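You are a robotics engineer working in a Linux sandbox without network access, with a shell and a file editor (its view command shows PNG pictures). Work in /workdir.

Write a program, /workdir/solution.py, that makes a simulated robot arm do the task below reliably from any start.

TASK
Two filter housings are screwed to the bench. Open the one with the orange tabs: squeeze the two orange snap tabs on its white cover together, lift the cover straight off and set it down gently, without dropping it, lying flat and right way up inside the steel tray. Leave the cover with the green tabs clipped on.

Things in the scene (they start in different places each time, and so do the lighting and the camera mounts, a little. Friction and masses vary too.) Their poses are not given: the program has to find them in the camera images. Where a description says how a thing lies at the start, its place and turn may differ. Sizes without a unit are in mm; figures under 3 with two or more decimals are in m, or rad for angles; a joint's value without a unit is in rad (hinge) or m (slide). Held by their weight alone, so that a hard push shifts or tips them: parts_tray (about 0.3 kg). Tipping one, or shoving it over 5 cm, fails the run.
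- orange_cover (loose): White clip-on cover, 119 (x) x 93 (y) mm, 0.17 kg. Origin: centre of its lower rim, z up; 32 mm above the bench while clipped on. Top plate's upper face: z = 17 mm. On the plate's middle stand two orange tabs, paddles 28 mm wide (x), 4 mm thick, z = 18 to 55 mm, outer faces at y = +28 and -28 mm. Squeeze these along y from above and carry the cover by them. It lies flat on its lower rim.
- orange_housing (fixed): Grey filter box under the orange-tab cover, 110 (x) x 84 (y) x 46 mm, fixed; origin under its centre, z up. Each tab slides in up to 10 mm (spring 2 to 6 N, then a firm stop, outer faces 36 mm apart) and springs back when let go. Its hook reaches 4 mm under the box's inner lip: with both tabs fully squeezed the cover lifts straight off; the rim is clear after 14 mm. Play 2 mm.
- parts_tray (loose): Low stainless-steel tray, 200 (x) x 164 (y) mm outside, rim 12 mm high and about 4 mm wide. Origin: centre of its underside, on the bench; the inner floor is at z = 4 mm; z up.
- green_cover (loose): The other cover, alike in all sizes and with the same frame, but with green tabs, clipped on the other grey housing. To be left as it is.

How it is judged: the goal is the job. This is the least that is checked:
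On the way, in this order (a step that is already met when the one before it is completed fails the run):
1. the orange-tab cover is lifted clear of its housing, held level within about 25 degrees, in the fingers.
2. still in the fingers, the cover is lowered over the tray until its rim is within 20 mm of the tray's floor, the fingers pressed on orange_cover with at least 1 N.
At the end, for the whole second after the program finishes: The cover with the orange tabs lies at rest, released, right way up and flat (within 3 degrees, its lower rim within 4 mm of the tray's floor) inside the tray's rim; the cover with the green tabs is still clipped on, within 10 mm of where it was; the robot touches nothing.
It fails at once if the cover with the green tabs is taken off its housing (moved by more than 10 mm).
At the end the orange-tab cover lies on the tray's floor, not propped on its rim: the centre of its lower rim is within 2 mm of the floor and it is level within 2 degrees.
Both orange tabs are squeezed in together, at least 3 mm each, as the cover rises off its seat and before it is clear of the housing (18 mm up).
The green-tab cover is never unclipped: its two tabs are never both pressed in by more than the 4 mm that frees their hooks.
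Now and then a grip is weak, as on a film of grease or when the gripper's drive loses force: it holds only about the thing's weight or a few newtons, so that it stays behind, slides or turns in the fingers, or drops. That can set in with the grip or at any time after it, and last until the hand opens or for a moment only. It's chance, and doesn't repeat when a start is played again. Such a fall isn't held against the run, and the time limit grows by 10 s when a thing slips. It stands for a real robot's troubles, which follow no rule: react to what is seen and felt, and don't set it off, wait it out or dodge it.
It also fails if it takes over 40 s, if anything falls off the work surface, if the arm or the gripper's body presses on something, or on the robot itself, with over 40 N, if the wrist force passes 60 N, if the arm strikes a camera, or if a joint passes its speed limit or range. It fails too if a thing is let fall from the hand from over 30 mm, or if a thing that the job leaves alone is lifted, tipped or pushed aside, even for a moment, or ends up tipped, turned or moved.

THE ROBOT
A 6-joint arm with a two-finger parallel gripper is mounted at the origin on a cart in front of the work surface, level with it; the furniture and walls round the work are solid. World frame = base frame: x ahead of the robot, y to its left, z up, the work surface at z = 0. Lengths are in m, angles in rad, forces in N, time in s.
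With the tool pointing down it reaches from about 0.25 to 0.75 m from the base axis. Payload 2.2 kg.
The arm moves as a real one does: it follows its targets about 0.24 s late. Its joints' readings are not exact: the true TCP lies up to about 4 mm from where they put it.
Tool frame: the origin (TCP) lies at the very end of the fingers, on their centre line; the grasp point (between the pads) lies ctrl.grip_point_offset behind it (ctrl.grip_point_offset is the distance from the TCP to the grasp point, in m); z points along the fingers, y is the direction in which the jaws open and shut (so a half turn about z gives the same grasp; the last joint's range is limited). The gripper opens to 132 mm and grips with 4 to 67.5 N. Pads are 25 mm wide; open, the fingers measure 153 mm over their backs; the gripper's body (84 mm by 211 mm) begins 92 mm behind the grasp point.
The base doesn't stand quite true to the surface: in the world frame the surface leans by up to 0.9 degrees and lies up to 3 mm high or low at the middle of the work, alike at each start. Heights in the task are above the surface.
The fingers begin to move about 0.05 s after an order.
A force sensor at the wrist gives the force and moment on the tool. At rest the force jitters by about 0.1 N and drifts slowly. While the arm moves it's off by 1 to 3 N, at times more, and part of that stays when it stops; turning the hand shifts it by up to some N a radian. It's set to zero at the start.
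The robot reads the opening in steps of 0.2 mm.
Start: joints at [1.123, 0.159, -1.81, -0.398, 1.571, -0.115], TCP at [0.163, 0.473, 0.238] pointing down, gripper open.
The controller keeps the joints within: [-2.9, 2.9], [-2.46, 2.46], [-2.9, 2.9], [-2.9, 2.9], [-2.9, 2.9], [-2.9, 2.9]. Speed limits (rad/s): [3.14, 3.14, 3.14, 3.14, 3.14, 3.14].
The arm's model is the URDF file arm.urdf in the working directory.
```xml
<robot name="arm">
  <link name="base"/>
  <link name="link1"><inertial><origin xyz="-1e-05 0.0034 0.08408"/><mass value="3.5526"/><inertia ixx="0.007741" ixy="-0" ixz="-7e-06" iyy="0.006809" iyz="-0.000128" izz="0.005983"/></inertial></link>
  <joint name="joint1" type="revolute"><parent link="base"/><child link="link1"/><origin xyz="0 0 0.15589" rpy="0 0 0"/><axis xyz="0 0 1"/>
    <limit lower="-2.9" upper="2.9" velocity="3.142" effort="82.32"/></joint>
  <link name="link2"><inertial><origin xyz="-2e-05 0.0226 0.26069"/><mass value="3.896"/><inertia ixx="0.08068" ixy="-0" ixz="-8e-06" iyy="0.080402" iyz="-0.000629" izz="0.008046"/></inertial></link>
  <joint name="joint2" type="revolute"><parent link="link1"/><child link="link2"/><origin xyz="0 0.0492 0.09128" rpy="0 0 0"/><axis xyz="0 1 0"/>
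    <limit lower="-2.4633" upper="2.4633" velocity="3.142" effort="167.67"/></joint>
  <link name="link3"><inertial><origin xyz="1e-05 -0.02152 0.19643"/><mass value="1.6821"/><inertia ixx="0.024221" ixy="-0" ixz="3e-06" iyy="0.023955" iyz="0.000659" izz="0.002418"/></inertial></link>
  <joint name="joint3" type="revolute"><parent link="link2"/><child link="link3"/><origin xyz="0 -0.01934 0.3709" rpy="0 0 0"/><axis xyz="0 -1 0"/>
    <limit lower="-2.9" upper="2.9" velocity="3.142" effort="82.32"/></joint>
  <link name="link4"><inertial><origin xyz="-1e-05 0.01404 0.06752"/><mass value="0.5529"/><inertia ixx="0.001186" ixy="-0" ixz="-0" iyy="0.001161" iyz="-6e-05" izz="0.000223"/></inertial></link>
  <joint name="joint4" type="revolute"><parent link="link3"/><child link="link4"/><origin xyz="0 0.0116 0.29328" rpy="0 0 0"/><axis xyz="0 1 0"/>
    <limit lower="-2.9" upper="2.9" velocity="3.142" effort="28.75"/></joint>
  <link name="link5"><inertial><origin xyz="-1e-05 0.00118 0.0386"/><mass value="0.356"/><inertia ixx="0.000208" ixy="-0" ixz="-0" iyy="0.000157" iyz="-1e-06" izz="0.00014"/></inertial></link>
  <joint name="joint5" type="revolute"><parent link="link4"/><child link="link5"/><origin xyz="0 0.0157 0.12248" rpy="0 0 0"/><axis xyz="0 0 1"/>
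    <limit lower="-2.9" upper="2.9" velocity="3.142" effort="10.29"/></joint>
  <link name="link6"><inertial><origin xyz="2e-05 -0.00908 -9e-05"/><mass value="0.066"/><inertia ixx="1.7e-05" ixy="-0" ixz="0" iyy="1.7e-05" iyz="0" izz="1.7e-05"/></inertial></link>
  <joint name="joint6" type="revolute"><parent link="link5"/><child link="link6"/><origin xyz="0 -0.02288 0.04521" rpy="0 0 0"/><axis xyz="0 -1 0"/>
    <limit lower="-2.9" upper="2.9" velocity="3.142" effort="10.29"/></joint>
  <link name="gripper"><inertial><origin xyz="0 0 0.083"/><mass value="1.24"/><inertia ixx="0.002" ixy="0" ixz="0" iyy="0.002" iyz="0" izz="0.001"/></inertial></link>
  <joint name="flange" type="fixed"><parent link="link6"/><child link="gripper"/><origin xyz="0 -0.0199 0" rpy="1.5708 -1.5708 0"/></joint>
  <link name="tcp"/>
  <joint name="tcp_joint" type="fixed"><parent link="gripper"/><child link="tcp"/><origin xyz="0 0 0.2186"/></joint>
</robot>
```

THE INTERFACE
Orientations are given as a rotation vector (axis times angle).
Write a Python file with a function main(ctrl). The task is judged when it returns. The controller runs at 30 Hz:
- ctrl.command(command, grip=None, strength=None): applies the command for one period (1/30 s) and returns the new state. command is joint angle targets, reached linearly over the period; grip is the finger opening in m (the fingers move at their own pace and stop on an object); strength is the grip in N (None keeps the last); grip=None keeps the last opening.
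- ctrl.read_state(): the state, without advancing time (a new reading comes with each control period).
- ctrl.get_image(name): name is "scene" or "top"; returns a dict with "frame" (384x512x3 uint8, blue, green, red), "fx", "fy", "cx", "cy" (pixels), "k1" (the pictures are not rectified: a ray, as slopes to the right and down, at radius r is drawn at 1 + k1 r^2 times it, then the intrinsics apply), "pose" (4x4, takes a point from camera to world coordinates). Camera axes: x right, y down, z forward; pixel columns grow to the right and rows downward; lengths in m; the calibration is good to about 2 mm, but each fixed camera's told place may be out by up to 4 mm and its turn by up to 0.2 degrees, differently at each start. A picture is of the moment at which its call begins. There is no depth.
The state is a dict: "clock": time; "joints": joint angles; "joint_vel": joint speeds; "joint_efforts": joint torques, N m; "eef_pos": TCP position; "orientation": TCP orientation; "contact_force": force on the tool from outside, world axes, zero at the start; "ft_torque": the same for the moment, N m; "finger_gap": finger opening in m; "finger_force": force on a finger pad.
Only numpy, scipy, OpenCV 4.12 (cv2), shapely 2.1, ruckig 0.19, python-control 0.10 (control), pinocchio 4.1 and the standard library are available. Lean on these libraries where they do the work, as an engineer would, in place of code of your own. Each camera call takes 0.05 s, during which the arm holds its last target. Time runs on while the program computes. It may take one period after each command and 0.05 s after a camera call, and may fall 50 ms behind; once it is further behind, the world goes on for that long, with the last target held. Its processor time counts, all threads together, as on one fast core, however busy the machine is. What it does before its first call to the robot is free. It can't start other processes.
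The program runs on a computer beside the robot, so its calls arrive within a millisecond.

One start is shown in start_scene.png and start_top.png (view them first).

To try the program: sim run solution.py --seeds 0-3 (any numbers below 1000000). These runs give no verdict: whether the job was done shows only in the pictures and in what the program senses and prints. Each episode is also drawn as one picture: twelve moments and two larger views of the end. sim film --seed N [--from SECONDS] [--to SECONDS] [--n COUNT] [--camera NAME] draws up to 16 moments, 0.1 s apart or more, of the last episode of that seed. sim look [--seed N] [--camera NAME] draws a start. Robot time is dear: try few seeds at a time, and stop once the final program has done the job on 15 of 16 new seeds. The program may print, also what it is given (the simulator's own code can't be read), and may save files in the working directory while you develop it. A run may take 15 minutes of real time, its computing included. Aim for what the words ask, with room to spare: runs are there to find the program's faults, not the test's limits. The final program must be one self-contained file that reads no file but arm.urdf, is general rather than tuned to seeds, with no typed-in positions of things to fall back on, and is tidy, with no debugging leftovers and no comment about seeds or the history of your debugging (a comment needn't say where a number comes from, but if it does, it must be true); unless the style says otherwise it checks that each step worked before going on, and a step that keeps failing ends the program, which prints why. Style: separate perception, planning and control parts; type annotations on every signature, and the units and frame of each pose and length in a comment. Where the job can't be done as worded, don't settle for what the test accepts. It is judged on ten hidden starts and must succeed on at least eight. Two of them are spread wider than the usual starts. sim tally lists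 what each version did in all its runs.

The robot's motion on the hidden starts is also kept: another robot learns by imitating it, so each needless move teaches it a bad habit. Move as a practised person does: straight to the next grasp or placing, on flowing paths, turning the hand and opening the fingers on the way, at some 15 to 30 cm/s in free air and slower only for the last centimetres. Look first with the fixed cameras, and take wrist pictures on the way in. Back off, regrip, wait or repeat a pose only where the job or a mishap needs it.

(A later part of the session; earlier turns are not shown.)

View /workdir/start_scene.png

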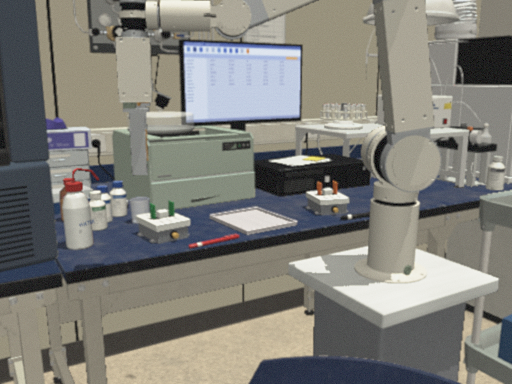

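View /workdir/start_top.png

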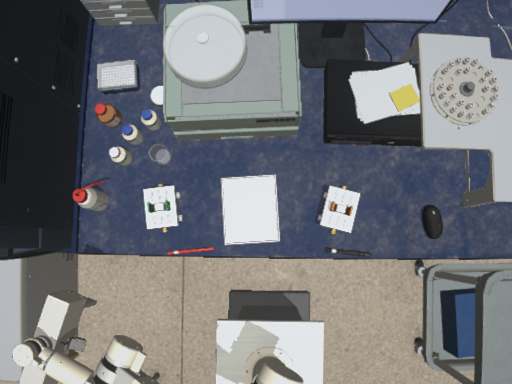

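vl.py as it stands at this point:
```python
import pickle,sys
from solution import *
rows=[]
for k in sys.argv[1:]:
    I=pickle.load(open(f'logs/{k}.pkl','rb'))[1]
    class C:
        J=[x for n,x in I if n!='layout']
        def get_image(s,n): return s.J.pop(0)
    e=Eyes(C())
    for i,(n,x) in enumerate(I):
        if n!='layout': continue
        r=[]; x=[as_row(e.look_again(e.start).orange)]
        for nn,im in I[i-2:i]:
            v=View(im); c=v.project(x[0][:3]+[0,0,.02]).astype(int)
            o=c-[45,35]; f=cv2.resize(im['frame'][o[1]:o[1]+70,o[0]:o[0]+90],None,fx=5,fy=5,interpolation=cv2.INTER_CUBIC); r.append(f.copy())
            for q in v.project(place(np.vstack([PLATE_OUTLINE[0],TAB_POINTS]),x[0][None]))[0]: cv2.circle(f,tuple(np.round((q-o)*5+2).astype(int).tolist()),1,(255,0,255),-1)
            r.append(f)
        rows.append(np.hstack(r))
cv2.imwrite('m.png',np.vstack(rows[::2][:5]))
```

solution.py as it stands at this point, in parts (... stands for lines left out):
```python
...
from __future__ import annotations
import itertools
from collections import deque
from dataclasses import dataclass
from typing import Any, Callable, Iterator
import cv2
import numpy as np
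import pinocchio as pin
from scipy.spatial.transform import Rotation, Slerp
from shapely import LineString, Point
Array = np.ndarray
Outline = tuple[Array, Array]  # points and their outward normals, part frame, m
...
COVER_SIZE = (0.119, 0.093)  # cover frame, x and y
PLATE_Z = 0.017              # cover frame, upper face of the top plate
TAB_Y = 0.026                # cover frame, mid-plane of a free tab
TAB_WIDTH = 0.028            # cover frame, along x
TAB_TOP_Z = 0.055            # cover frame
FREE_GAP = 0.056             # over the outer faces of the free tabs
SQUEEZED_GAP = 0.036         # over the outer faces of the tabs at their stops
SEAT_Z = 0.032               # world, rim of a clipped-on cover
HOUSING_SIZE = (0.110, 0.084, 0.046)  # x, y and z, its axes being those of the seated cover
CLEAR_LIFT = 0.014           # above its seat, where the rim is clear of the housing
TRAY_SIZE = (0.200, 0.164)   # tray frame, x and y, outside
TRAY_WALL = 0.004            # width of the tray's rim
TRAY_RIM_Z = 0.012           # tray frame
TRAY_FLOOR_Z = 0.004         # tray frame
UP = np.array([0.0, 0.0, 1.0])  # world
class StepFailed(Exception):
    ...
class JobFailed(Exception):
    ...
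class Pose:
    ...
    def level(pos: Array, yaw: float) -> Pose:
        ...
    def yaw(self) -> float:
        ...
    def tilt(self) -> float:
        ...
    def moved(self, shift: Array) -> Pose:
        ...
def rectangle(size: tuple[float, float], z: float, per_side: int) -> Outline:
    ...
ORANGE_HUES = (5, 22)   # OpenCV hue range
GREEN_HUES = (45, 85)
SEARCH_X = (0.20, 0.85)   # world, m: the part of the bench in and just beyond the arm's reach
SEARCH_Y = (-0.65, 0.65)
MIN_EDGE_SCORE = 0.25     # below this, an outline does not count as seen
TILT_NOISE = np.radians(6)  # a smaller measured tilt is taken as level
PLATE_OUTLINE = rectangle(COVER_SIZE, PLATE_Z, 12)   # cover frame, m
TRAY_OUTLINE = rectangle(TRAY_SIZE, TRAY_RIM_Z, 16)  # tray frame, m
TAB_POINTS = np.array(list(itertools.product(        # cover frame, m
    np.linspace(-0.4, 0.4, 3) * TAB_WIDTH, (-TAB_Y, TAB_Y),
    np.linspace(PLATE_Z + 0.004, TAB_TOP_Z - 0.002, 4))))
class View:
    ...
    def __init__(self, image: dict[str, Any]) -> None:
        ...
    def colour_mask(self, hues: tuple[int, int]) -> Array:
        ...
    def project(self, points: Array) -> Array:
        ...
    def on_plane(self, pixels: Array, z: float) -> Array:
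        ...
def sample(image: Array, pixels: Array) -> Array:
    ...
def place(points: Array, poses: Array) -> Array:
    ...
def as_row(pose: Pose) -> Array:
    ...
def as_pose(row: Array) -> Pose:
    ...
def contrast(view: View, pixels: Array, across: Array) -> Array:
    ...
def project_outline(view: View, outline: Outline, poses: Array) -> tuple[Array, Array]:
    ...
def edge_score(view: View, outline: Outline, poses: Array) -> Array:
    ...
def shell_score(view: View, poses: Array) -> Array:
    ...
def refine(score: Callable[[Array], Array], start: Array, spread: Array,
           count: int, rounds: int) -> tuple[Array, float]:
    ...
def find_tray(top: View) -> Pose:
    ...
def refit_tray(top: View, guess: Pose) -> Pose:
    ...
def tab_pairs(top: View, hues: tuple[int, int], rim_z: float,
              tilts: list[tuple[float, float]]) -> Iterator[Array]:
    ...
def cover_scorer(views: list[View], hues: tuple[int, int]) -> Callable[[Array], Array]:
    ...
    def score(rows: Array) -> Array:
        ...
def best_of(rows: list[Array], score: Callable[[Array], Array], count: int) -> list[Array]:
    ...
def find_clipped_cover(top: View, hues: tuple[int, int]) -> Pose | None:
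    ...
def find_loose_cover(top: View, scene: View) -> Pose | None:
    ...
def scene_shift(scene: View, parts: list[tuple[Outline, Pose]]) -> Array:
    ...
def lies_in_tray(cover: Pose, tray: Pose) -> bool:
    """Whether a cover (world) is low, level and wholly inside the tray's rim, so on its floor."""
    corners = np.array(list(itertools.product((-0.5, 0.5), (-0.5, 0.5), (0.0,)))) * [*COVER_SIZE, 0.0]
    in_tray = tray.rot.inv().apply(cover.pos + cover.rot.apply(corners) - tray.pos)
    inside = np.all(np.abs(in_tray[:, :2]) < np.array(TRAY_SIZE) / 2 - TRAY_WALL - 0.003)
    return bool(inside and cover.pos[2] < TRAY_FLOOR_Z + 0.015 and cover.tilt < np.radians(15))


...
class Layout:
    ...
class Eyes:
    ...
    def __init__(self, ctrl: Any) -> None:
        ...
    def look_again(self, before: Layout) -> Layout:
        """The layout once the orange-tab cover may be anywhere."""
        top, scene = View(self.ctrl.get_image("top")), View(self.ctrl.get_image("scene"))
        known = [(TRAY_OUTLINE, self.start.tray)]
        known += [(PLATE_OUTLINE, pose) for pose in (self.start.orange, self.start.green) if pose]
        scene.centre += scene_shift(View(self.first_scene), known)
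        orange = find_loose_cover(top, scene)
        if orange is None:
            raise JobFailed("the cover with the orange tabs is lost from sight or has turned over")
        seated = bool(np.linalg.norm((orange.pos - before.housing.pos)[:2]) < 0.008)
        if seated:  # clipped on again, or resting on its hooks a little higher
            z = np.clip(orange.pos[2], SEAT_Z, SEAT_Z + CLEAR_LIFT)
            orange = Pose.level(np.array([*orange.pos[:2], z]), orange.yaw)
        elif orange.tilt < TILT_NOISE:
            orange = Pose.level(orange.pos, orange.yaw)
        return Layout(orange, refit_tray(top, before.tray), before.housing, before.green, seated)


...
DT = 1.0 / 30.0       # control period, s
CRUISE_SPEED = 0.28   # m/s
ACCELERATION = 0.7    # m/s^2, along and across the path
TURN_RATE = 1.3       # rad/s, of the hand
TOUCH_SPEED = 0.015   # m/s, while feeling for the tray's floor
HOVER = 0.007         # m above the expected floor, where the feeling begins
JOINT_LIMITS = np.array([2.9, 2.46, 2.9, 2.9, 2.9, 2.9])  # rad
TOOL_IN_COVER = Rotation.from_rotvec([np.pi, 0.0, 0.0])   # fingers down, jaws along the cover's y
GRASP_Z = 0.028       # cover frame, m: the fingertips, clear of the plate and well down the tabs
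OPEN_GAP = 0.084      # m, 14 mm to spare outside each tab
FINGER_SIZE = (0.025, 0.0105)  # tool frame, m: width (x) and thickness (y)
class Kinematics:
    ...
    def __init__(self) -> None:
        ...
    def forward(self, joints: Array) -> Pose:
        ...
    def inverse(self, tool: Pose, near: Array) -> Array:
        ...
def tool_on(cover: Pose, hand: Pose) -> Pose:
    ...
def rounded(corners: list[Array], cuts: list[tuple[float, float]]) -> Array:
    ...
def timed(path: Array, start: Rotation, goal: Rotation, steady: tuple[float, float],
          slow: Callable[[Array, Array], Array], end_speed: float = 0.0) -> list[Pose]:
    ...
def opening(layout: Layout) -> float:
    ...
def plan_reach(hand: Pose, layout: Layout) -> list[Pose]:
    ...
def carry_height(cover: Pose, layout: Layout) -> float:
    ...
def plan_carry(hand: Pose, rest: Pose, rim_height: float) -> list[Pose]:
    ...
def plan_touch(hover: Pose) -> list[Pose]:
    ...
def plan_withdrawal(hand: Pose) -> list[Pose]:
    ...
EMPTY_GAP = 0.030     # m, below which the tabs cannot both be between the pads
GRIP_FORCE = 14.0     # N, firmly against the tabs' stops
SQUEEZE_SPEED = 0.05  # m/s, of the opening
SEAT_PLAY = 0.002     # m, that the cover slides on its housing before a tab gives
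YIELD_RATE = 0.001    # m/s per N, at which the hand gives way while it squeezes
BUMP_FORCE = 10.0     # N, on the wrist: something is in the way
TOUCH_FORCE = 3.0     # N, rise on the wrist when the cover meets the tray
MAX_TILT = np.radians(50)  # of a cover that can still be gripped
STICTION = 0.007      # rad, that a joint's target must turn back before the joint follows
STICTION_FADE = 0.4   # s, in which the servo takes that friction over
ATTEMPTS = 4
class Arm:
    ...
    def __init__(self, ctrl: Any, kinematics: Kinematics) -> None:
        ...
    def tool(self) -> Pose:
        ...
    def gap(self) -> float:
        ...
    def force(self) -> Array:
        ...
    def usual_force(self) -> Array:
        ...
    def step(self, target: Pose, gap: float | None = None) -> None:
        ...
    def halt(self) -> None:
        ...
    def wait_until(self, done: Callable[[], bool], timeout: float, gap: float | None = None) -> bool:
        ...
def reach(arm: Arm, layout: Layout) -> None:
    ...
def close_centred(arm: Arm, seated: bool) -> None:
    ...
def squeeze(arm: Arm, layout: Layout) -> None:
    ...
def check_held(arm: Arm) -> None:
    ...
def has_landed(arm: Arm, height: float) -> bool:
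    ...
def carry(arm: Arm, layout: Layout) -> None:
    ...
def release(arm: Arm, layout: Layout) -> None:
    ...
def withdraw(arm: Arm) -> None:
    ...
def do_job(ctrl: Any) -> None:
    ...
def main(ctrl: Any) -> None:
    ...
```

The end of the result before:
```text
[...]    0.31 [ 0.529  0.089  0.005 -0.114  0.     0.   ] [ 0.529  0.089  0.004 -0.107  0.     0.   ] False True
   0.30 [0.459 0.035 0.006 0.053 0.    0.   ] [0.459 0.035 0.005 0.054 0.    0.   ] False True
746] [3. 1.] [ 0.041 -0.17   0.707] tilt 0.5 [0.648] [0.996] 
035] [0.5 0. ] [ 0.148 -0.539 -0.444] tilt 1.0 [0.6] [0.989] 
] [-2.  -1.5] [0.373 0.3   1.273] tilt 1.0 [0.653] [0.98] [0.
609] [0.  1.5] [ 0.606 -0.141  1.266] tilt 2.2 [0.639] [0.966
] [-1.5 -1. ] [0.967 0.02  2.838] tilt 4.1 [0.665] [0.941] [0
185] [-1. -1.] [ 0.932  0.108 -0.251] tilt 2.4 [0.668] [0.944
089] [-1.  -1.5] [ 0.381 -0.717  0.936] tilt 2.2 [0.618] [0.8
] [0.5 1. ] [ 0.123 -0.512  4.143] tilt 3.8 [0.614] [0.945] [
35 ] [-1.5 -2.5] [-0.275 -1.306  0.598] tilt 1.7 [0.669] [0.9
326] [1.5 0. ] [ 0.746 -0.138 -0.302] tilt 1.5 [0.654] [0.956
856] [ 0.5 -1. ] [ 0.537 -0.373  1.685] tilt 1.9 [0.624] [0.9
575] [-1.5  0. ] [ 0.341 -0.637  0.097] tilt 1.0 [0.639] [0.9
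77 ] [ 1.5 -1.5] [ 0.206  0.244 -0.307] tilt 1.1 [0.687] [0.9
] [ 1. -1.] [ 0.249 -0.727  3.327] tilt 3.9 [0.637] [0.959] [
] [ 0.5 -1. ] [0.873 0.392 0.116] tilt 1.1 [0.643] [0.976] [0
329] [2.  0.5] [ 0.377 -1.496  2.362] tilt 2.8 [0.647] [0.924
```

```bash
cd /workdir; python - <<'E'
s=open('solution.py').read()
def rep(a,b):
    global s
    assert s.count(a)==1,a; s=s.replace(a,b)
rep('TRAY_FLOOR_Z + 0.015 and','TRAY_FLOOR_Z + 0.02 and')
rep('''        elif orange.tilt < TILT_NOISE:''','''        elif lies_in_tray(orange, tray):
            orange = Pose.level(np.array([*orange.pos[:2], TRAY_FLOOR_Z]), orange.yaw)
        elif orange.tilt < TILT_NOISE:''')
rep('        seated = bool(','        tray = refit_tray(top, before.tray)\n        seated = bool(')
rep('Layout(orange, refit_tray(top, before.tray),','Layout(orange, tray,')
open('solution.py','w').write(s)
E
sed -n '1,10p' view3.py > t.py; cat >> t.py <<'E'
print('tip',tri(ray(t,101,182.6),ray(s,90,182)))
print('bend',tri(ray(t,76,194),ray(s,68,171.5)))
print('beaker rim',tri(ray(t,157.5,152),ray(s,133,201)))
print('small bottle',tri(ray(t,112,152),ray(s,88,194.5)))
E
python t.py; mk(){ cat solution.py harness.txt fault.txt > dev.py; echo "DROPS=$1" >> dev.py; }
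mk "[0.005]"; sim run dev.py --seeds 11;  mk "[-0.04]"; sim run dev.py --seeds 16-18; mk "[0.17]"; sim run dev.py --seeds 6
```

```text
tip [0.5429693  0.46524796 0.15018017]
bend [0.5084735  0.52030588 0.18652374]
beaker rim [0.64243026 0.33144634 0.06624334]
small bottle [0.63608034 0.45374048 0.10182336]
seed 11: ran (17.64 s, 0.57 s of it while the program computed)
  peaks (forces smoothed over 0.04 s; joint_speed as a share of its limit): {'wrist_N': 8.56, 'joint_speed': 0.53}
  printed:
    FAULT drop at 0.005 [0.47  0.264 0.106]
    Mishap: the cover slipped out of the fingers.
    look: cover [ 0.496  0.18   0.025 -1.307  0.396  0.011] tray [ 0.53  -0.04   0.095]
    look: cover [ 0.526 -0.042  0.004 -3.053  0.     0.   ] tray [ 0.531 -0.04   0.095]
    Done: the orange-tab cover lies in the tray.
    log 36805 reach@0.2 F2 | close_centred@2.5 F7 | squeeze.w@3.8 F2 | carry@3.9 F3 | release.w@5.0 F1 | withdraw@5.0 F2 | withdraw.w@6.4 F1 | reach@6.9 F2 | close_centred@9.2 F3 | squeeze.w@10.4 F6 | carry@10.4 F6 | halt@14.2 F7 | release.w@14.2 F11 | withdraw@14.4 F2 | withdraw.w@15.8 F2
seed 11 drawn, picture: /workdir/pics/film_38_11.png
1 run
seed 16: ran (28.22 s, 0.99 s of it while the program computed)
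  peaks (forces smoothed over 0.04 s; joint_speed as a share of its limit): {'wrist_N': 5.99, 'joint_speed': 0.26}
  printed:
    FAULT drop at -0.04 [ 0.518 -0.343  0.101]
    Mishap: the cover slipped out of the fingers.
    look: cover [ 0.573 -0.193  0.037 -0.484  0.     0.   ] tray [ 0.5    0.085 -0.031]
    Mishap: the fingers missed the tabs.
    look: cover [ 0.573 -0.193  0.037 -0.482  0.     0.   ] tray [ 0.5    0.085 -0.032]
    Mishap: the fingers missed the tabs.
    look: cover [ 0.573 -0.193  0.037 -0.482  0.     0.   ] tray [ 0.5    0.085 -0.031]
    Mishap: the fingers missed the tabs.
    look: cover [ 0.573 -0.193  0.037 -0.482  0.     0.   ] tray [ 0.5    0.085 -0.032]
    Stopped: the cover was not set down in the tray in 4 attempts.
    log 63940 reach@0.1 F3 | close_centred@4.3 F5 | squeeze.w@5.6 F6 | carry@5.7 F6 | release.w@6.7 F1 | withdraw@6.7 F2 | withdraw.w@8.1 F2 | reach@8.7 F2 | close_centred@11.1 F1 | squeeze.w@12.3 F1 | release.w@12.7 F1 | withdraw@13.0 F3 | withdraw.w@14.4 F2 | reach@14.9 F2 | close_centred@17.1 F1 | squeeze.w@18.3 F1 | release.w@18.7 F1 | withdraw@19.0 F2 | withdraw.w@20.4 F2 | reach@20.9 F2 | close_centred@23.1 F1 | squeeze.w@24.3 F0 | release.w@24.7 F0 | withdraw@25.0 F3 | withdraw.w@26.4 F2
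seed 17: ran (26.35 s, 1.22 s of it while the program computed)
  peaks (forces smoothed over 0.04 s; joint_speed as a share of its limit): {'wrist_N': 42.82, 'joint_speed': 0.34}
  printed:
    FAULT drop at -0.04 [0.535 0.219 0.102]
    Mishap: the cover slipped out of the fingers.
    look: cover [ 0.551  0.062  0.014 -3.076  0.252  0.046] tray [ 0.526 -0.003 -0.147]
    look: cover [ 0.5    0.034  0.014 -2.805 -0.161 -0.779] tray [ 0.526 -0.003 -0.149]
    Mishap: the fingers met something on the way to the tabs.
    look: cover [ 0.491  0.037  0.015 -2.817 -0.164 -0.755] tray [ 0.526 -0.003 -0.15 ]
    Mishap: the fingers met something on the way to the tabs.
    look: cover [ 0.484  0.044  0.019 -2.896 -0.25  -0.793] tray [ 0.526 -0.003 -0.149]
    Stopped: the cover was not set down in the tray in 4 attempts.
    log 7002 reach@0.2 F2 | close_centred@2.8 F8 | squeeze.w@4.1 F3 | carry@4.2 F3 | release.w@5.2 F0 | withdraw@5.2 F3 | withdraw.w@6.6 F1 | reach@7.2 F5 | close_centred@9.4 F4 | squeeze.w@10.6 F1 | carry@10.7 F6 | halt@12.8 F8 | release.w@12.8 F8 | withdraw@13.0 F2 | withdraw.w@14.4 F1 | reach@14.9 F16 | halt@17.3 F32 | release.w@17.3 F41 | withdraw@17.4 F45 | withdraw.w@19.5 F0 | reach@20.1 F10 | halt@22.4 F26 | release.w@22.4 F34 | withdraw@22.5 F38 | withdraw.w@24.6 F2
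seed 18: ran (27.83 s, 0.97 s of it while the program computed)
  peaks (forces smoothed over 0.04 s; joint_speed as a share of its limit): {'wrist_N': 7.19, 'joint_speed': 0.24}
  printed:
    FAULT drop at -0.04 [ 0.555 -0.24   0.101]
    Mishap: the cover slipped out of the fingers.
    look: cover [ 0.621 -0.089  0.041 -0.606 -0.021  0.168] tray [0.545 0.006 0.039]
    Mishap: the fingers missed the tabs.
    look: cover [ 0.621 -0.089  0.041 -0.607 -0.021  0.167] tray [0.545 0.007 0.036]
    Mishap: the fingers missed the tabs.
    look: cover [ 0.622 -0.089  0.041 -0.608 -0.02   0.17 ] tray [0.545 0.006 0.035]
    Mishap: the fingers missed the tabs.
    look: cover [ 0.622 -0.089  0.041 -0.607 -0.021  0.168] tray [0.545 0.007 0.033]
    Stopped: the cover was not set down in the tray in 4 attempts.
    log 40312 reach@0.1 F2 | close_centred@4.0 F7 | squeeze.w@5.4 F1 | carry@5.4 F4 | release.w@6.5 F0 | withdraw@6.5 F2 | withdraw.w@7.9 F1 | reach@8.4 F2 | close_centred@10.8 F1 | squeeze.w@12.0 F1 | release.w@12.4 F1 | withdraw@12.7 F2 | withdraw.w@14.1 F1 | reach@14.6 F2 | close_centred@16.7 F1 | squeeze.w@17.9 F1 | release.w@18.3 F1 | withdraw@18.7 F3 | withdraw.w@20.0 F1 | reach@20.5 F2 | close_centred@22.7 F1 | squeeze.w@23.9 F1 | release.w@24.3 F1 | withdraw@24.6 F2 | withdraw.w@26.0 F1
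seed 16 drawn, picture: /workdir/pics/film_41_16.png
seed 17 drawn, picture: /workdir/pics/film_41_17.png
seed 18 drawn, picture: /workdir/pics/film_41_18.png
3 run
seed 6: ran (16.27 s, 0.4 s of it while the program computed)
  peaks (forces smoothed over 0.04 s; joint_speed as a share of its limit): {'wrist_N': 8.43, 'joint_speed': 0.3}
  printed:
    FAULT drop at 0.17 [ 0.476 -0.008  0.104]
    Mishap: the cover slipped out of the fingers.
    look: cover [ 0.476 -0.028  0.004 -3.07   0.     0.   ] tray [ 0.471 -0.019  0.105]
    look: cover [ 0.472 -0.022  0.004 -3.049  0.     0.   ] tray [ 0.471 -0.019  0.104]
    Done: the orange-tab cover lies in the tray.
    log 47251 reach@0.2 F2 | close_centred@2.9 F4 | squeeze.w@3.9 F5 | carry@3.9 F8 | release.w@5.8 F1 | withdraw@5.8 F2 | withdraw.w@7.2 F1 | reach@7.7 F2 | close_centred@9.9 F4 | squeeze.w@11.1 F6 | carry@11.2 F6 | halt@13.0 F8 | release.w@13.0 F10 | withdraw@13.2 F3 | withdraw.w@14.6 F1
seed 6 drawn, picture: /workdir/pics/film_42_6.png
1 run
```

```bash
cd /workdir; sed -i 's/rows\[::2\]\[:5\]/[rows[i] for i in (0,4,5,6,8)]/' vl.py; python vl.py 63940 7002 40312; sim film --seed 16 --from 6.2 --to 7.7 --n 12 --camera top; sim film --seed 17 --from 4.8 --to 5.9 --n 12
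```

View /workdir/m.png

```text
picture: /workdir/pics/part_0_16.png
picture: /workdir/pics/part_1_17.png
```

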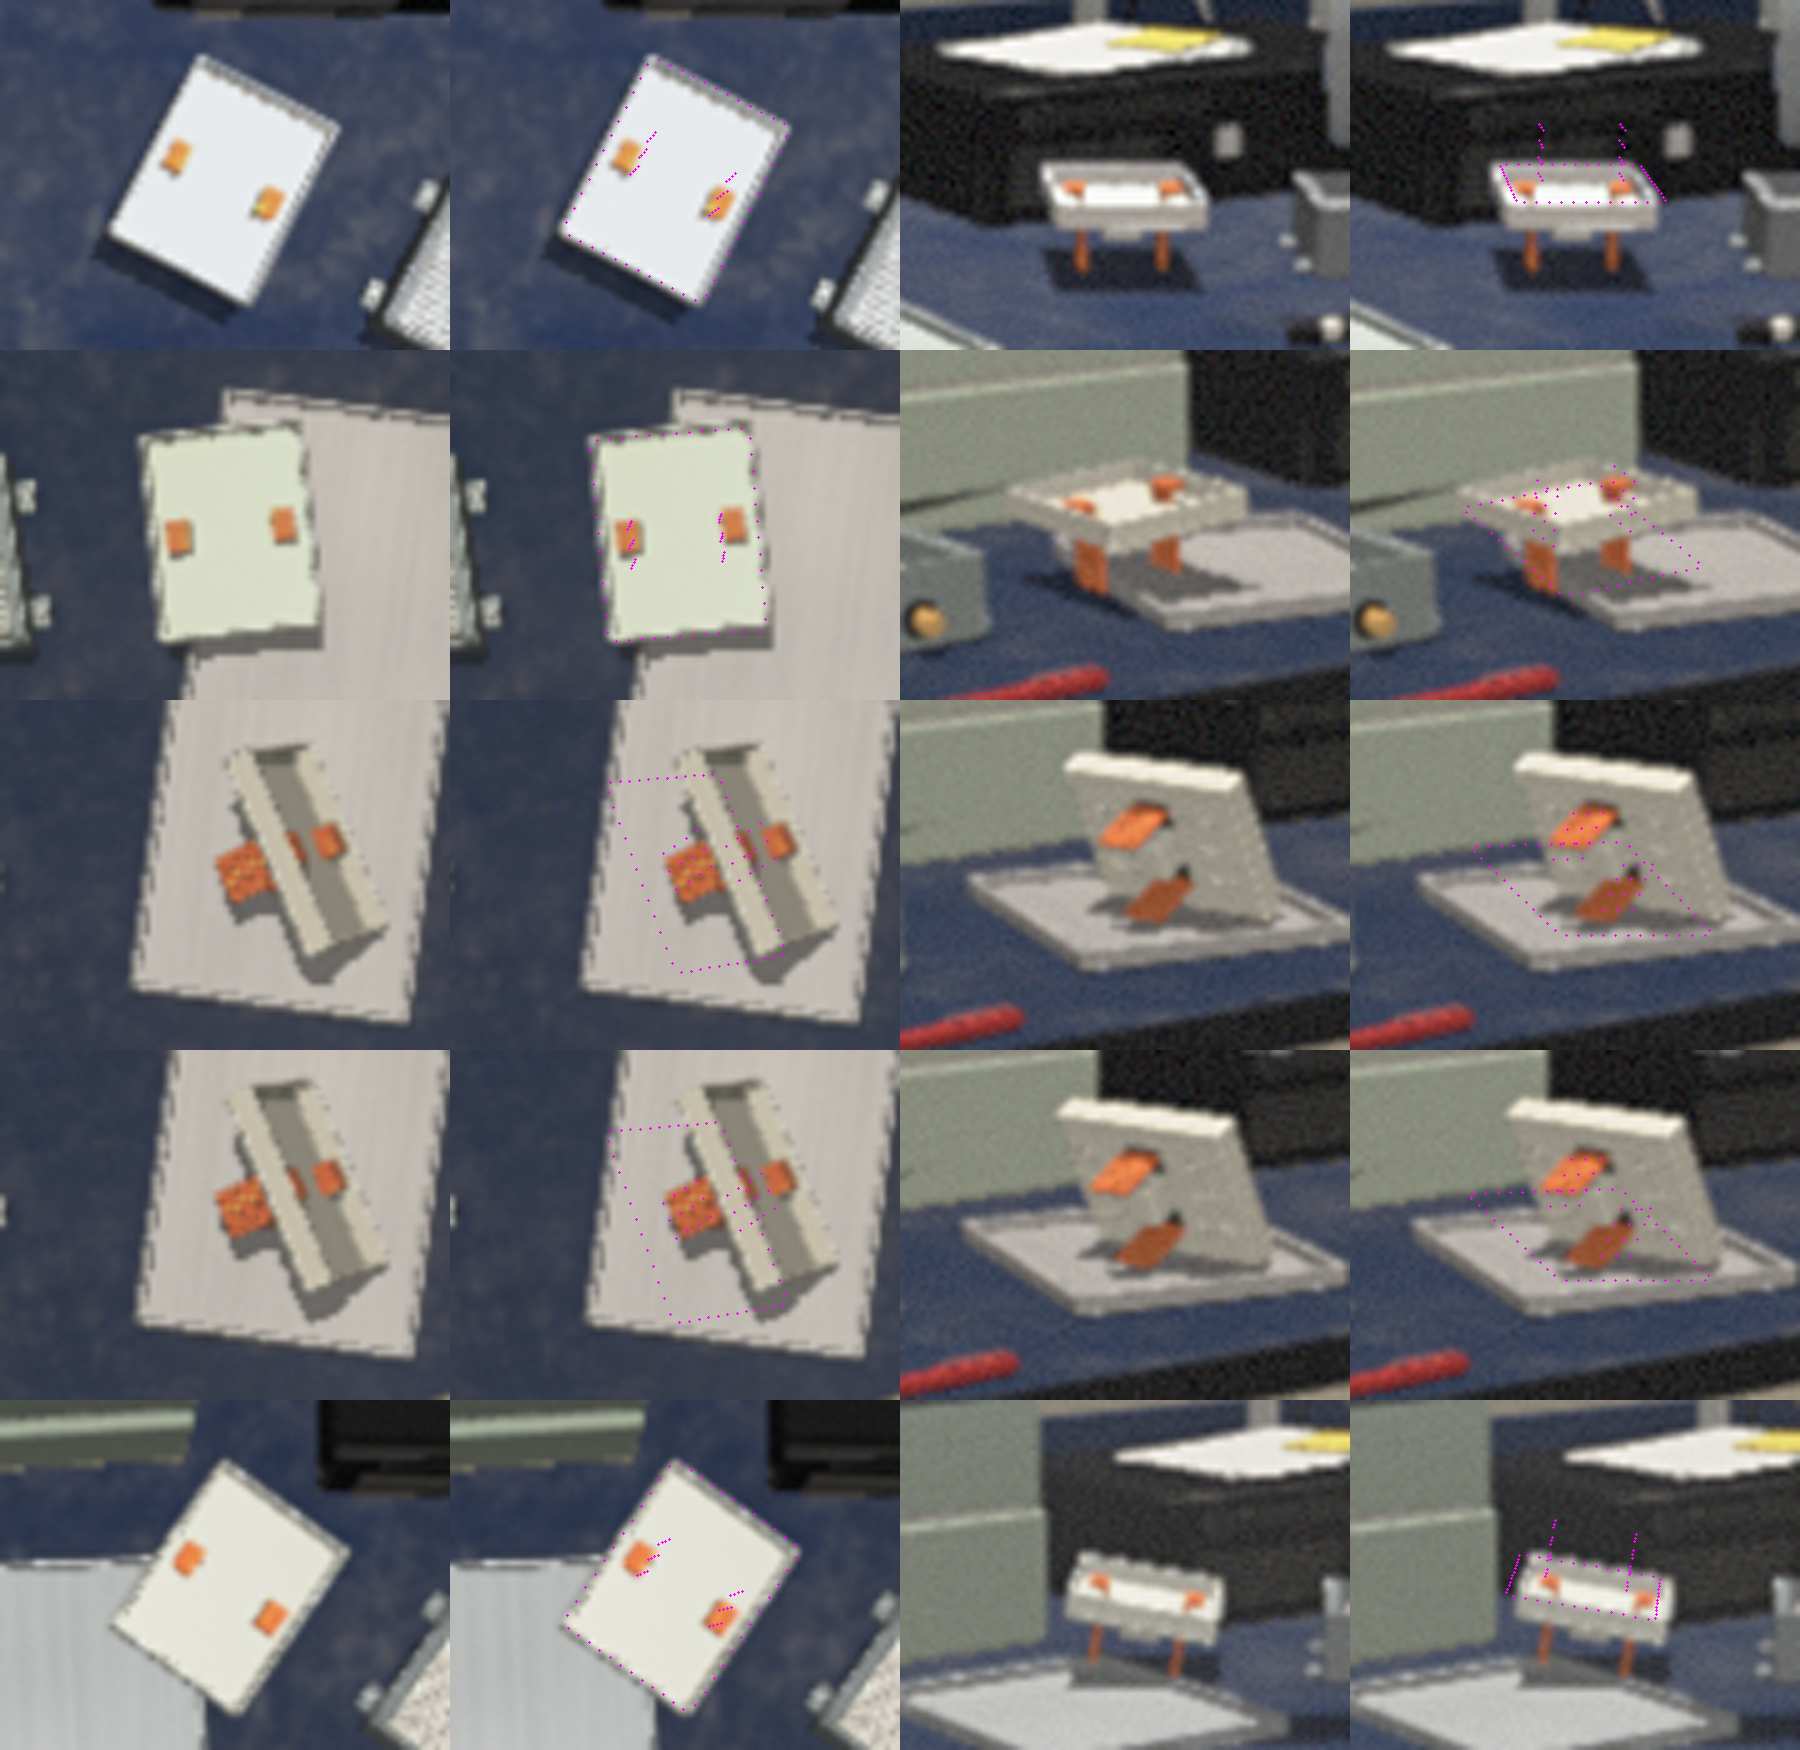

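```bash
cd /workdir; cat > ts.py <<'E'
import pickle,glob
from solution import *
import solution
np.set_printoptions(precision=2,suppress=True,linewidth=200)
class C:
    def __init__(s,I): s.I=[x for n,x in I if n!='layout']
    def get_image(s,n): return s.I.pop(0)
f0=solution.find_loose_cover
def f(top,scene):
    p=f0(top,scene); r=as_row(p)[None]
    t=[sample(cv2.dilate(v.colour_mask(ORANGE_HUES),np.ones((3,3))).astype(np.float32),v.project(place(TAB_POINTS,r))).mean() for v in (top,scene)]
    print(fn,r[0],np.array([shell_score(v,r)[0] for v in (top,scene)]),np.array(t),cover_scorer([top,scene],ORANGE_HUES)(r)); return p
solution.find_loose_cover=f
for fn in sorted(glob.glob('logs/*.pkl')):
    L,I=pickle.load(open(fn,'rb')); c=C(I); e=Eyes(c)
    while c.I: e.look_again(e.start)
E
python ts.py
```

```text
logs/000.pkl [ 0.46  0.04  0.01  0.05 -0.03 -0.03] [0.33 0.55] [1. 1.] [0.69]
logs/14181.pkl [ 0.49  0.36  0.04 -0.27  0.    0.01] [0.7  0.53] [1. 1.] [0.85]
logs/14181.pkl [ 0.49 -0.04  0.   -0.11 -0.04 -0.05] [0.39 0.46] [1. 1.] [0.68]
logs/22787.pkl [ 0.57 -0.11  0.03 -0.47 -0.03 -0.57] [0.61 0.62] [1.   0.92] [0.88]
logs/22787.pkl [ 0.53  0.09  0.   -0.1  -0.02 -0.04] [0.07 0.6 ] [1. 1.] [0.57]
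logs/23473.pkl [ 0.46  0.04  0.01  0.05 -0.03 -0.03] [0.33 0.55] [1. 1.] [0.69]
logs/24803.pkl [ 0.55  0.13  0.01 -3.   -0.01  0.04] [0.47 0.45] [1.   0.98] [0.7]
logs/29252.pkl [ 0.55  0.01  0.01 -0.04 -0.04 -0.02] [0.5  0.39] [1. 1.] [0.73]
logs/36805.pkl [ 0.5   0.18  0.02 -1.31  0.4   0.01] [0.62 0.48] [1.   0.93] [0.83]
logs/36805.pkl [ 0.53 -0.04  0.01 -3.05  0.02  0.06] [0.44 0.35] [1.   0.99] [0.68]
logs/40312.pkl [ 0.62 -0.09  0.04 -0.61 -0.02  0.17] [0.59 0.63] [0.68 0.18] [0.69]
logs/40312.pkl [ 0.62 -0.09  0.04 -0.61 -0.02  0.17] [0.59 0.63] [0.68 0.18] [0.69]
logs/40312.pkl [ 0.62 -0.09  0.04 -0.61 -0.02  0.17] [0.59 0.63] [0.67 0.18] [0.69]
logs/40312.pkl [ 0.62 -0.09  0.04 -0.61 -0.02  0.17] [0.59 0.63] [0.67 0.18] [0.69]
logs/42123.pkl [ 0.49  0.18  0.02 -1.31  0.39  0.02] [0.62 0.48] [1.   0.93] [0.82]
logs/42123.pkl [ 0.5   0.18  0.02 -1.37  0.41 -0.01] [0.6  0.48] [1.   0.92] [0.82]
logs/42123.pkl [ 0.5   0.18  0.02 -1.38  0.4  -0.01] [0.6  0.48] [1.   0.92] [0.82]
logs/42123.pkl [ 0.5   0.18  0.02 -1.38  0.41 -0.  ] [0.58 0.49] [1.   0.92] [0.8]
logs/44873.pkl [ 0.54 -0.22  0.04 -2.51  0.03  0.01] [0.71 0.59] [1. 1.] [0.94]
logs/44873.pkl [ 0.49  0.05  0.01 -0.06 -0.04 -0.01] [0.26 0.55] [1. 1.] [0.65]
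logs/45817.pkl [ 0.55 -0.1   0.   -0.01 -0.02 -0.06] [0.72 0.57] [0.98 0.99] [0.91]
logs/45817.pkl [ 0.5   0.07  0.01 -3.05  0.03  0.03] [0.32 0.55] [1.   0.99] [0.67]
logs/47251.pkl [ 0.48 -0.03  0.01 -3.07  0.03  0.05] [0.11 0.54] [0.98 0.99] [0.55]
logs/47251.pkl [ 0.47 -0.02  0.01 -3.05  0.03  0.04] [0.1  0.51] [1.   0.98] [0.54]
logs/5116.pkl [ 0.45  0.27  0.04 -0.02 -0.02 -0.02] [0.7  0.53] [1. 1.] [0.89]
logs/5116.pkl [ 0.52 -0.    0.   -3.14  0.02  0.03] [0.07 0.53] [1.   0.98] [0.55]
logs/51412.pkl [ 0.47  0.2   0.03 -0.4   0.01  0.64] [0.58 0.48] [1. 1.] [0.84]
logs/51412.pkl [ 0.47  0.2   0.03 -0.45 -0.01  0.64] [0.57 0.46] [1. 1.] [0.81]
logs/51412.pkl [ 0.47  0.2   0.03 -0.42  0.01  0.62] [0.57 0.48] [1. 1.] [0.83]
logs/51412.pkl [ 0.47  0.2   0.03 -0.44  0.01  0.62] [0.56 0.47] [1. 1.] [0.8]
logs/52970.pkl [ 0.55 -0.27  0.   -0.36 -0.05 -0.03] [0.71 0.57] [1.   0.99] [0.9]
logs/52970.pkl [ 0.51  0.09  0.   -3.11  0.02  0.05] [0.08 0.55] [1.   0.98] [0.55]
logs/56520.pkl [ 0.49  0.02  0.01  0.02 -0.05  0.03] [0.31 0.42] [1.   0.98] [0.59]
logs/56520.pkl [ 0.47 -0.02  0.01  0.09 -0.03 -0.04] [0.11 0.5 ] [1.   0.98] [0.53]
logs/57526.pkl [ 0.5  -0.11  0.01 -0.32 -0.05  0.03] [0.68 0.51] [1. 1.] [0.85]
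logs/57526.pkl [ 0.5   0.03  0.01  0.04 -0.03 -0.04] [0.32 0.55] [1.   0.99] [0.68]
logs/59923.pkl [ 0.55  0.02  0.01 -0.03  0.08 -0.02] [0.46 0.46] [0.96 0.78] [0.7]
logs/63940.pkl [ 0.57 -0.19  0.04 -0.48 -0.03 -0.05] [0.65 0.62] [0.68 0.16] [0.71]
logs/63940.pkl [ 0.57 -0.19  0.04 -0.48 -0.03 -0.05] [0.65 0.62] [0.68 0.17] [0.71]
logs/63940.pkl [ 0.57 -0.19  0.04 -0.48 -0.03 -0.04] [0.65 0.62] [0.6  0.17] [0.71]
logs/63940.pkl [ 0.57 -0.19  0.04 -0.48 -0.03 -0.05] [0.65 0.62] [0.68 0.17] [0.71]
logs/65380.pkl [ 0.58 -0.09  0.   -0.43 -0.04 -0.07] [0.72 0.63] [0.99 1.  ] [0.89]
logs/65380.pkl [ 0.58 -0.09  0.   -0.42 -0.03 -0.06] [0.72 0.63] [0.99 0.96] [0.89]
logs/65380.pkl [ 0.53  0.09  0.   -0.11 -0.02 -0.04] [0.07 0.59] [1. 1.] [0.58]
logs/6650.pkl [ 0.46  0.04  0.01  0.05 -0.03 -0.03] [0.33 0.55] [1. 1.] [0.68]
logs/7002.pkl [ 0.55  0.06  0.01 -3.08  0.25  0.05] [0.51 0.29] [0.67 0.51] [0.51]
logs/7002.pkl [ 0.5   0.03  0.01 -2.81 -0.16 -0.78] [0.18 0.3 ] [0.64 0.76] [0.43]
logs/7002.pkl [ 0.49  0.04  0.01 -2.82 -0.16 -0.75] [0.17 0.31] [0.68 0.74] [0.43]
logs/7002.pkl [ 0.48  0.04  0.02 -2.9  -0.25 -0.79] [0.24 0.31] [0.59 0.78] [0.46]
```

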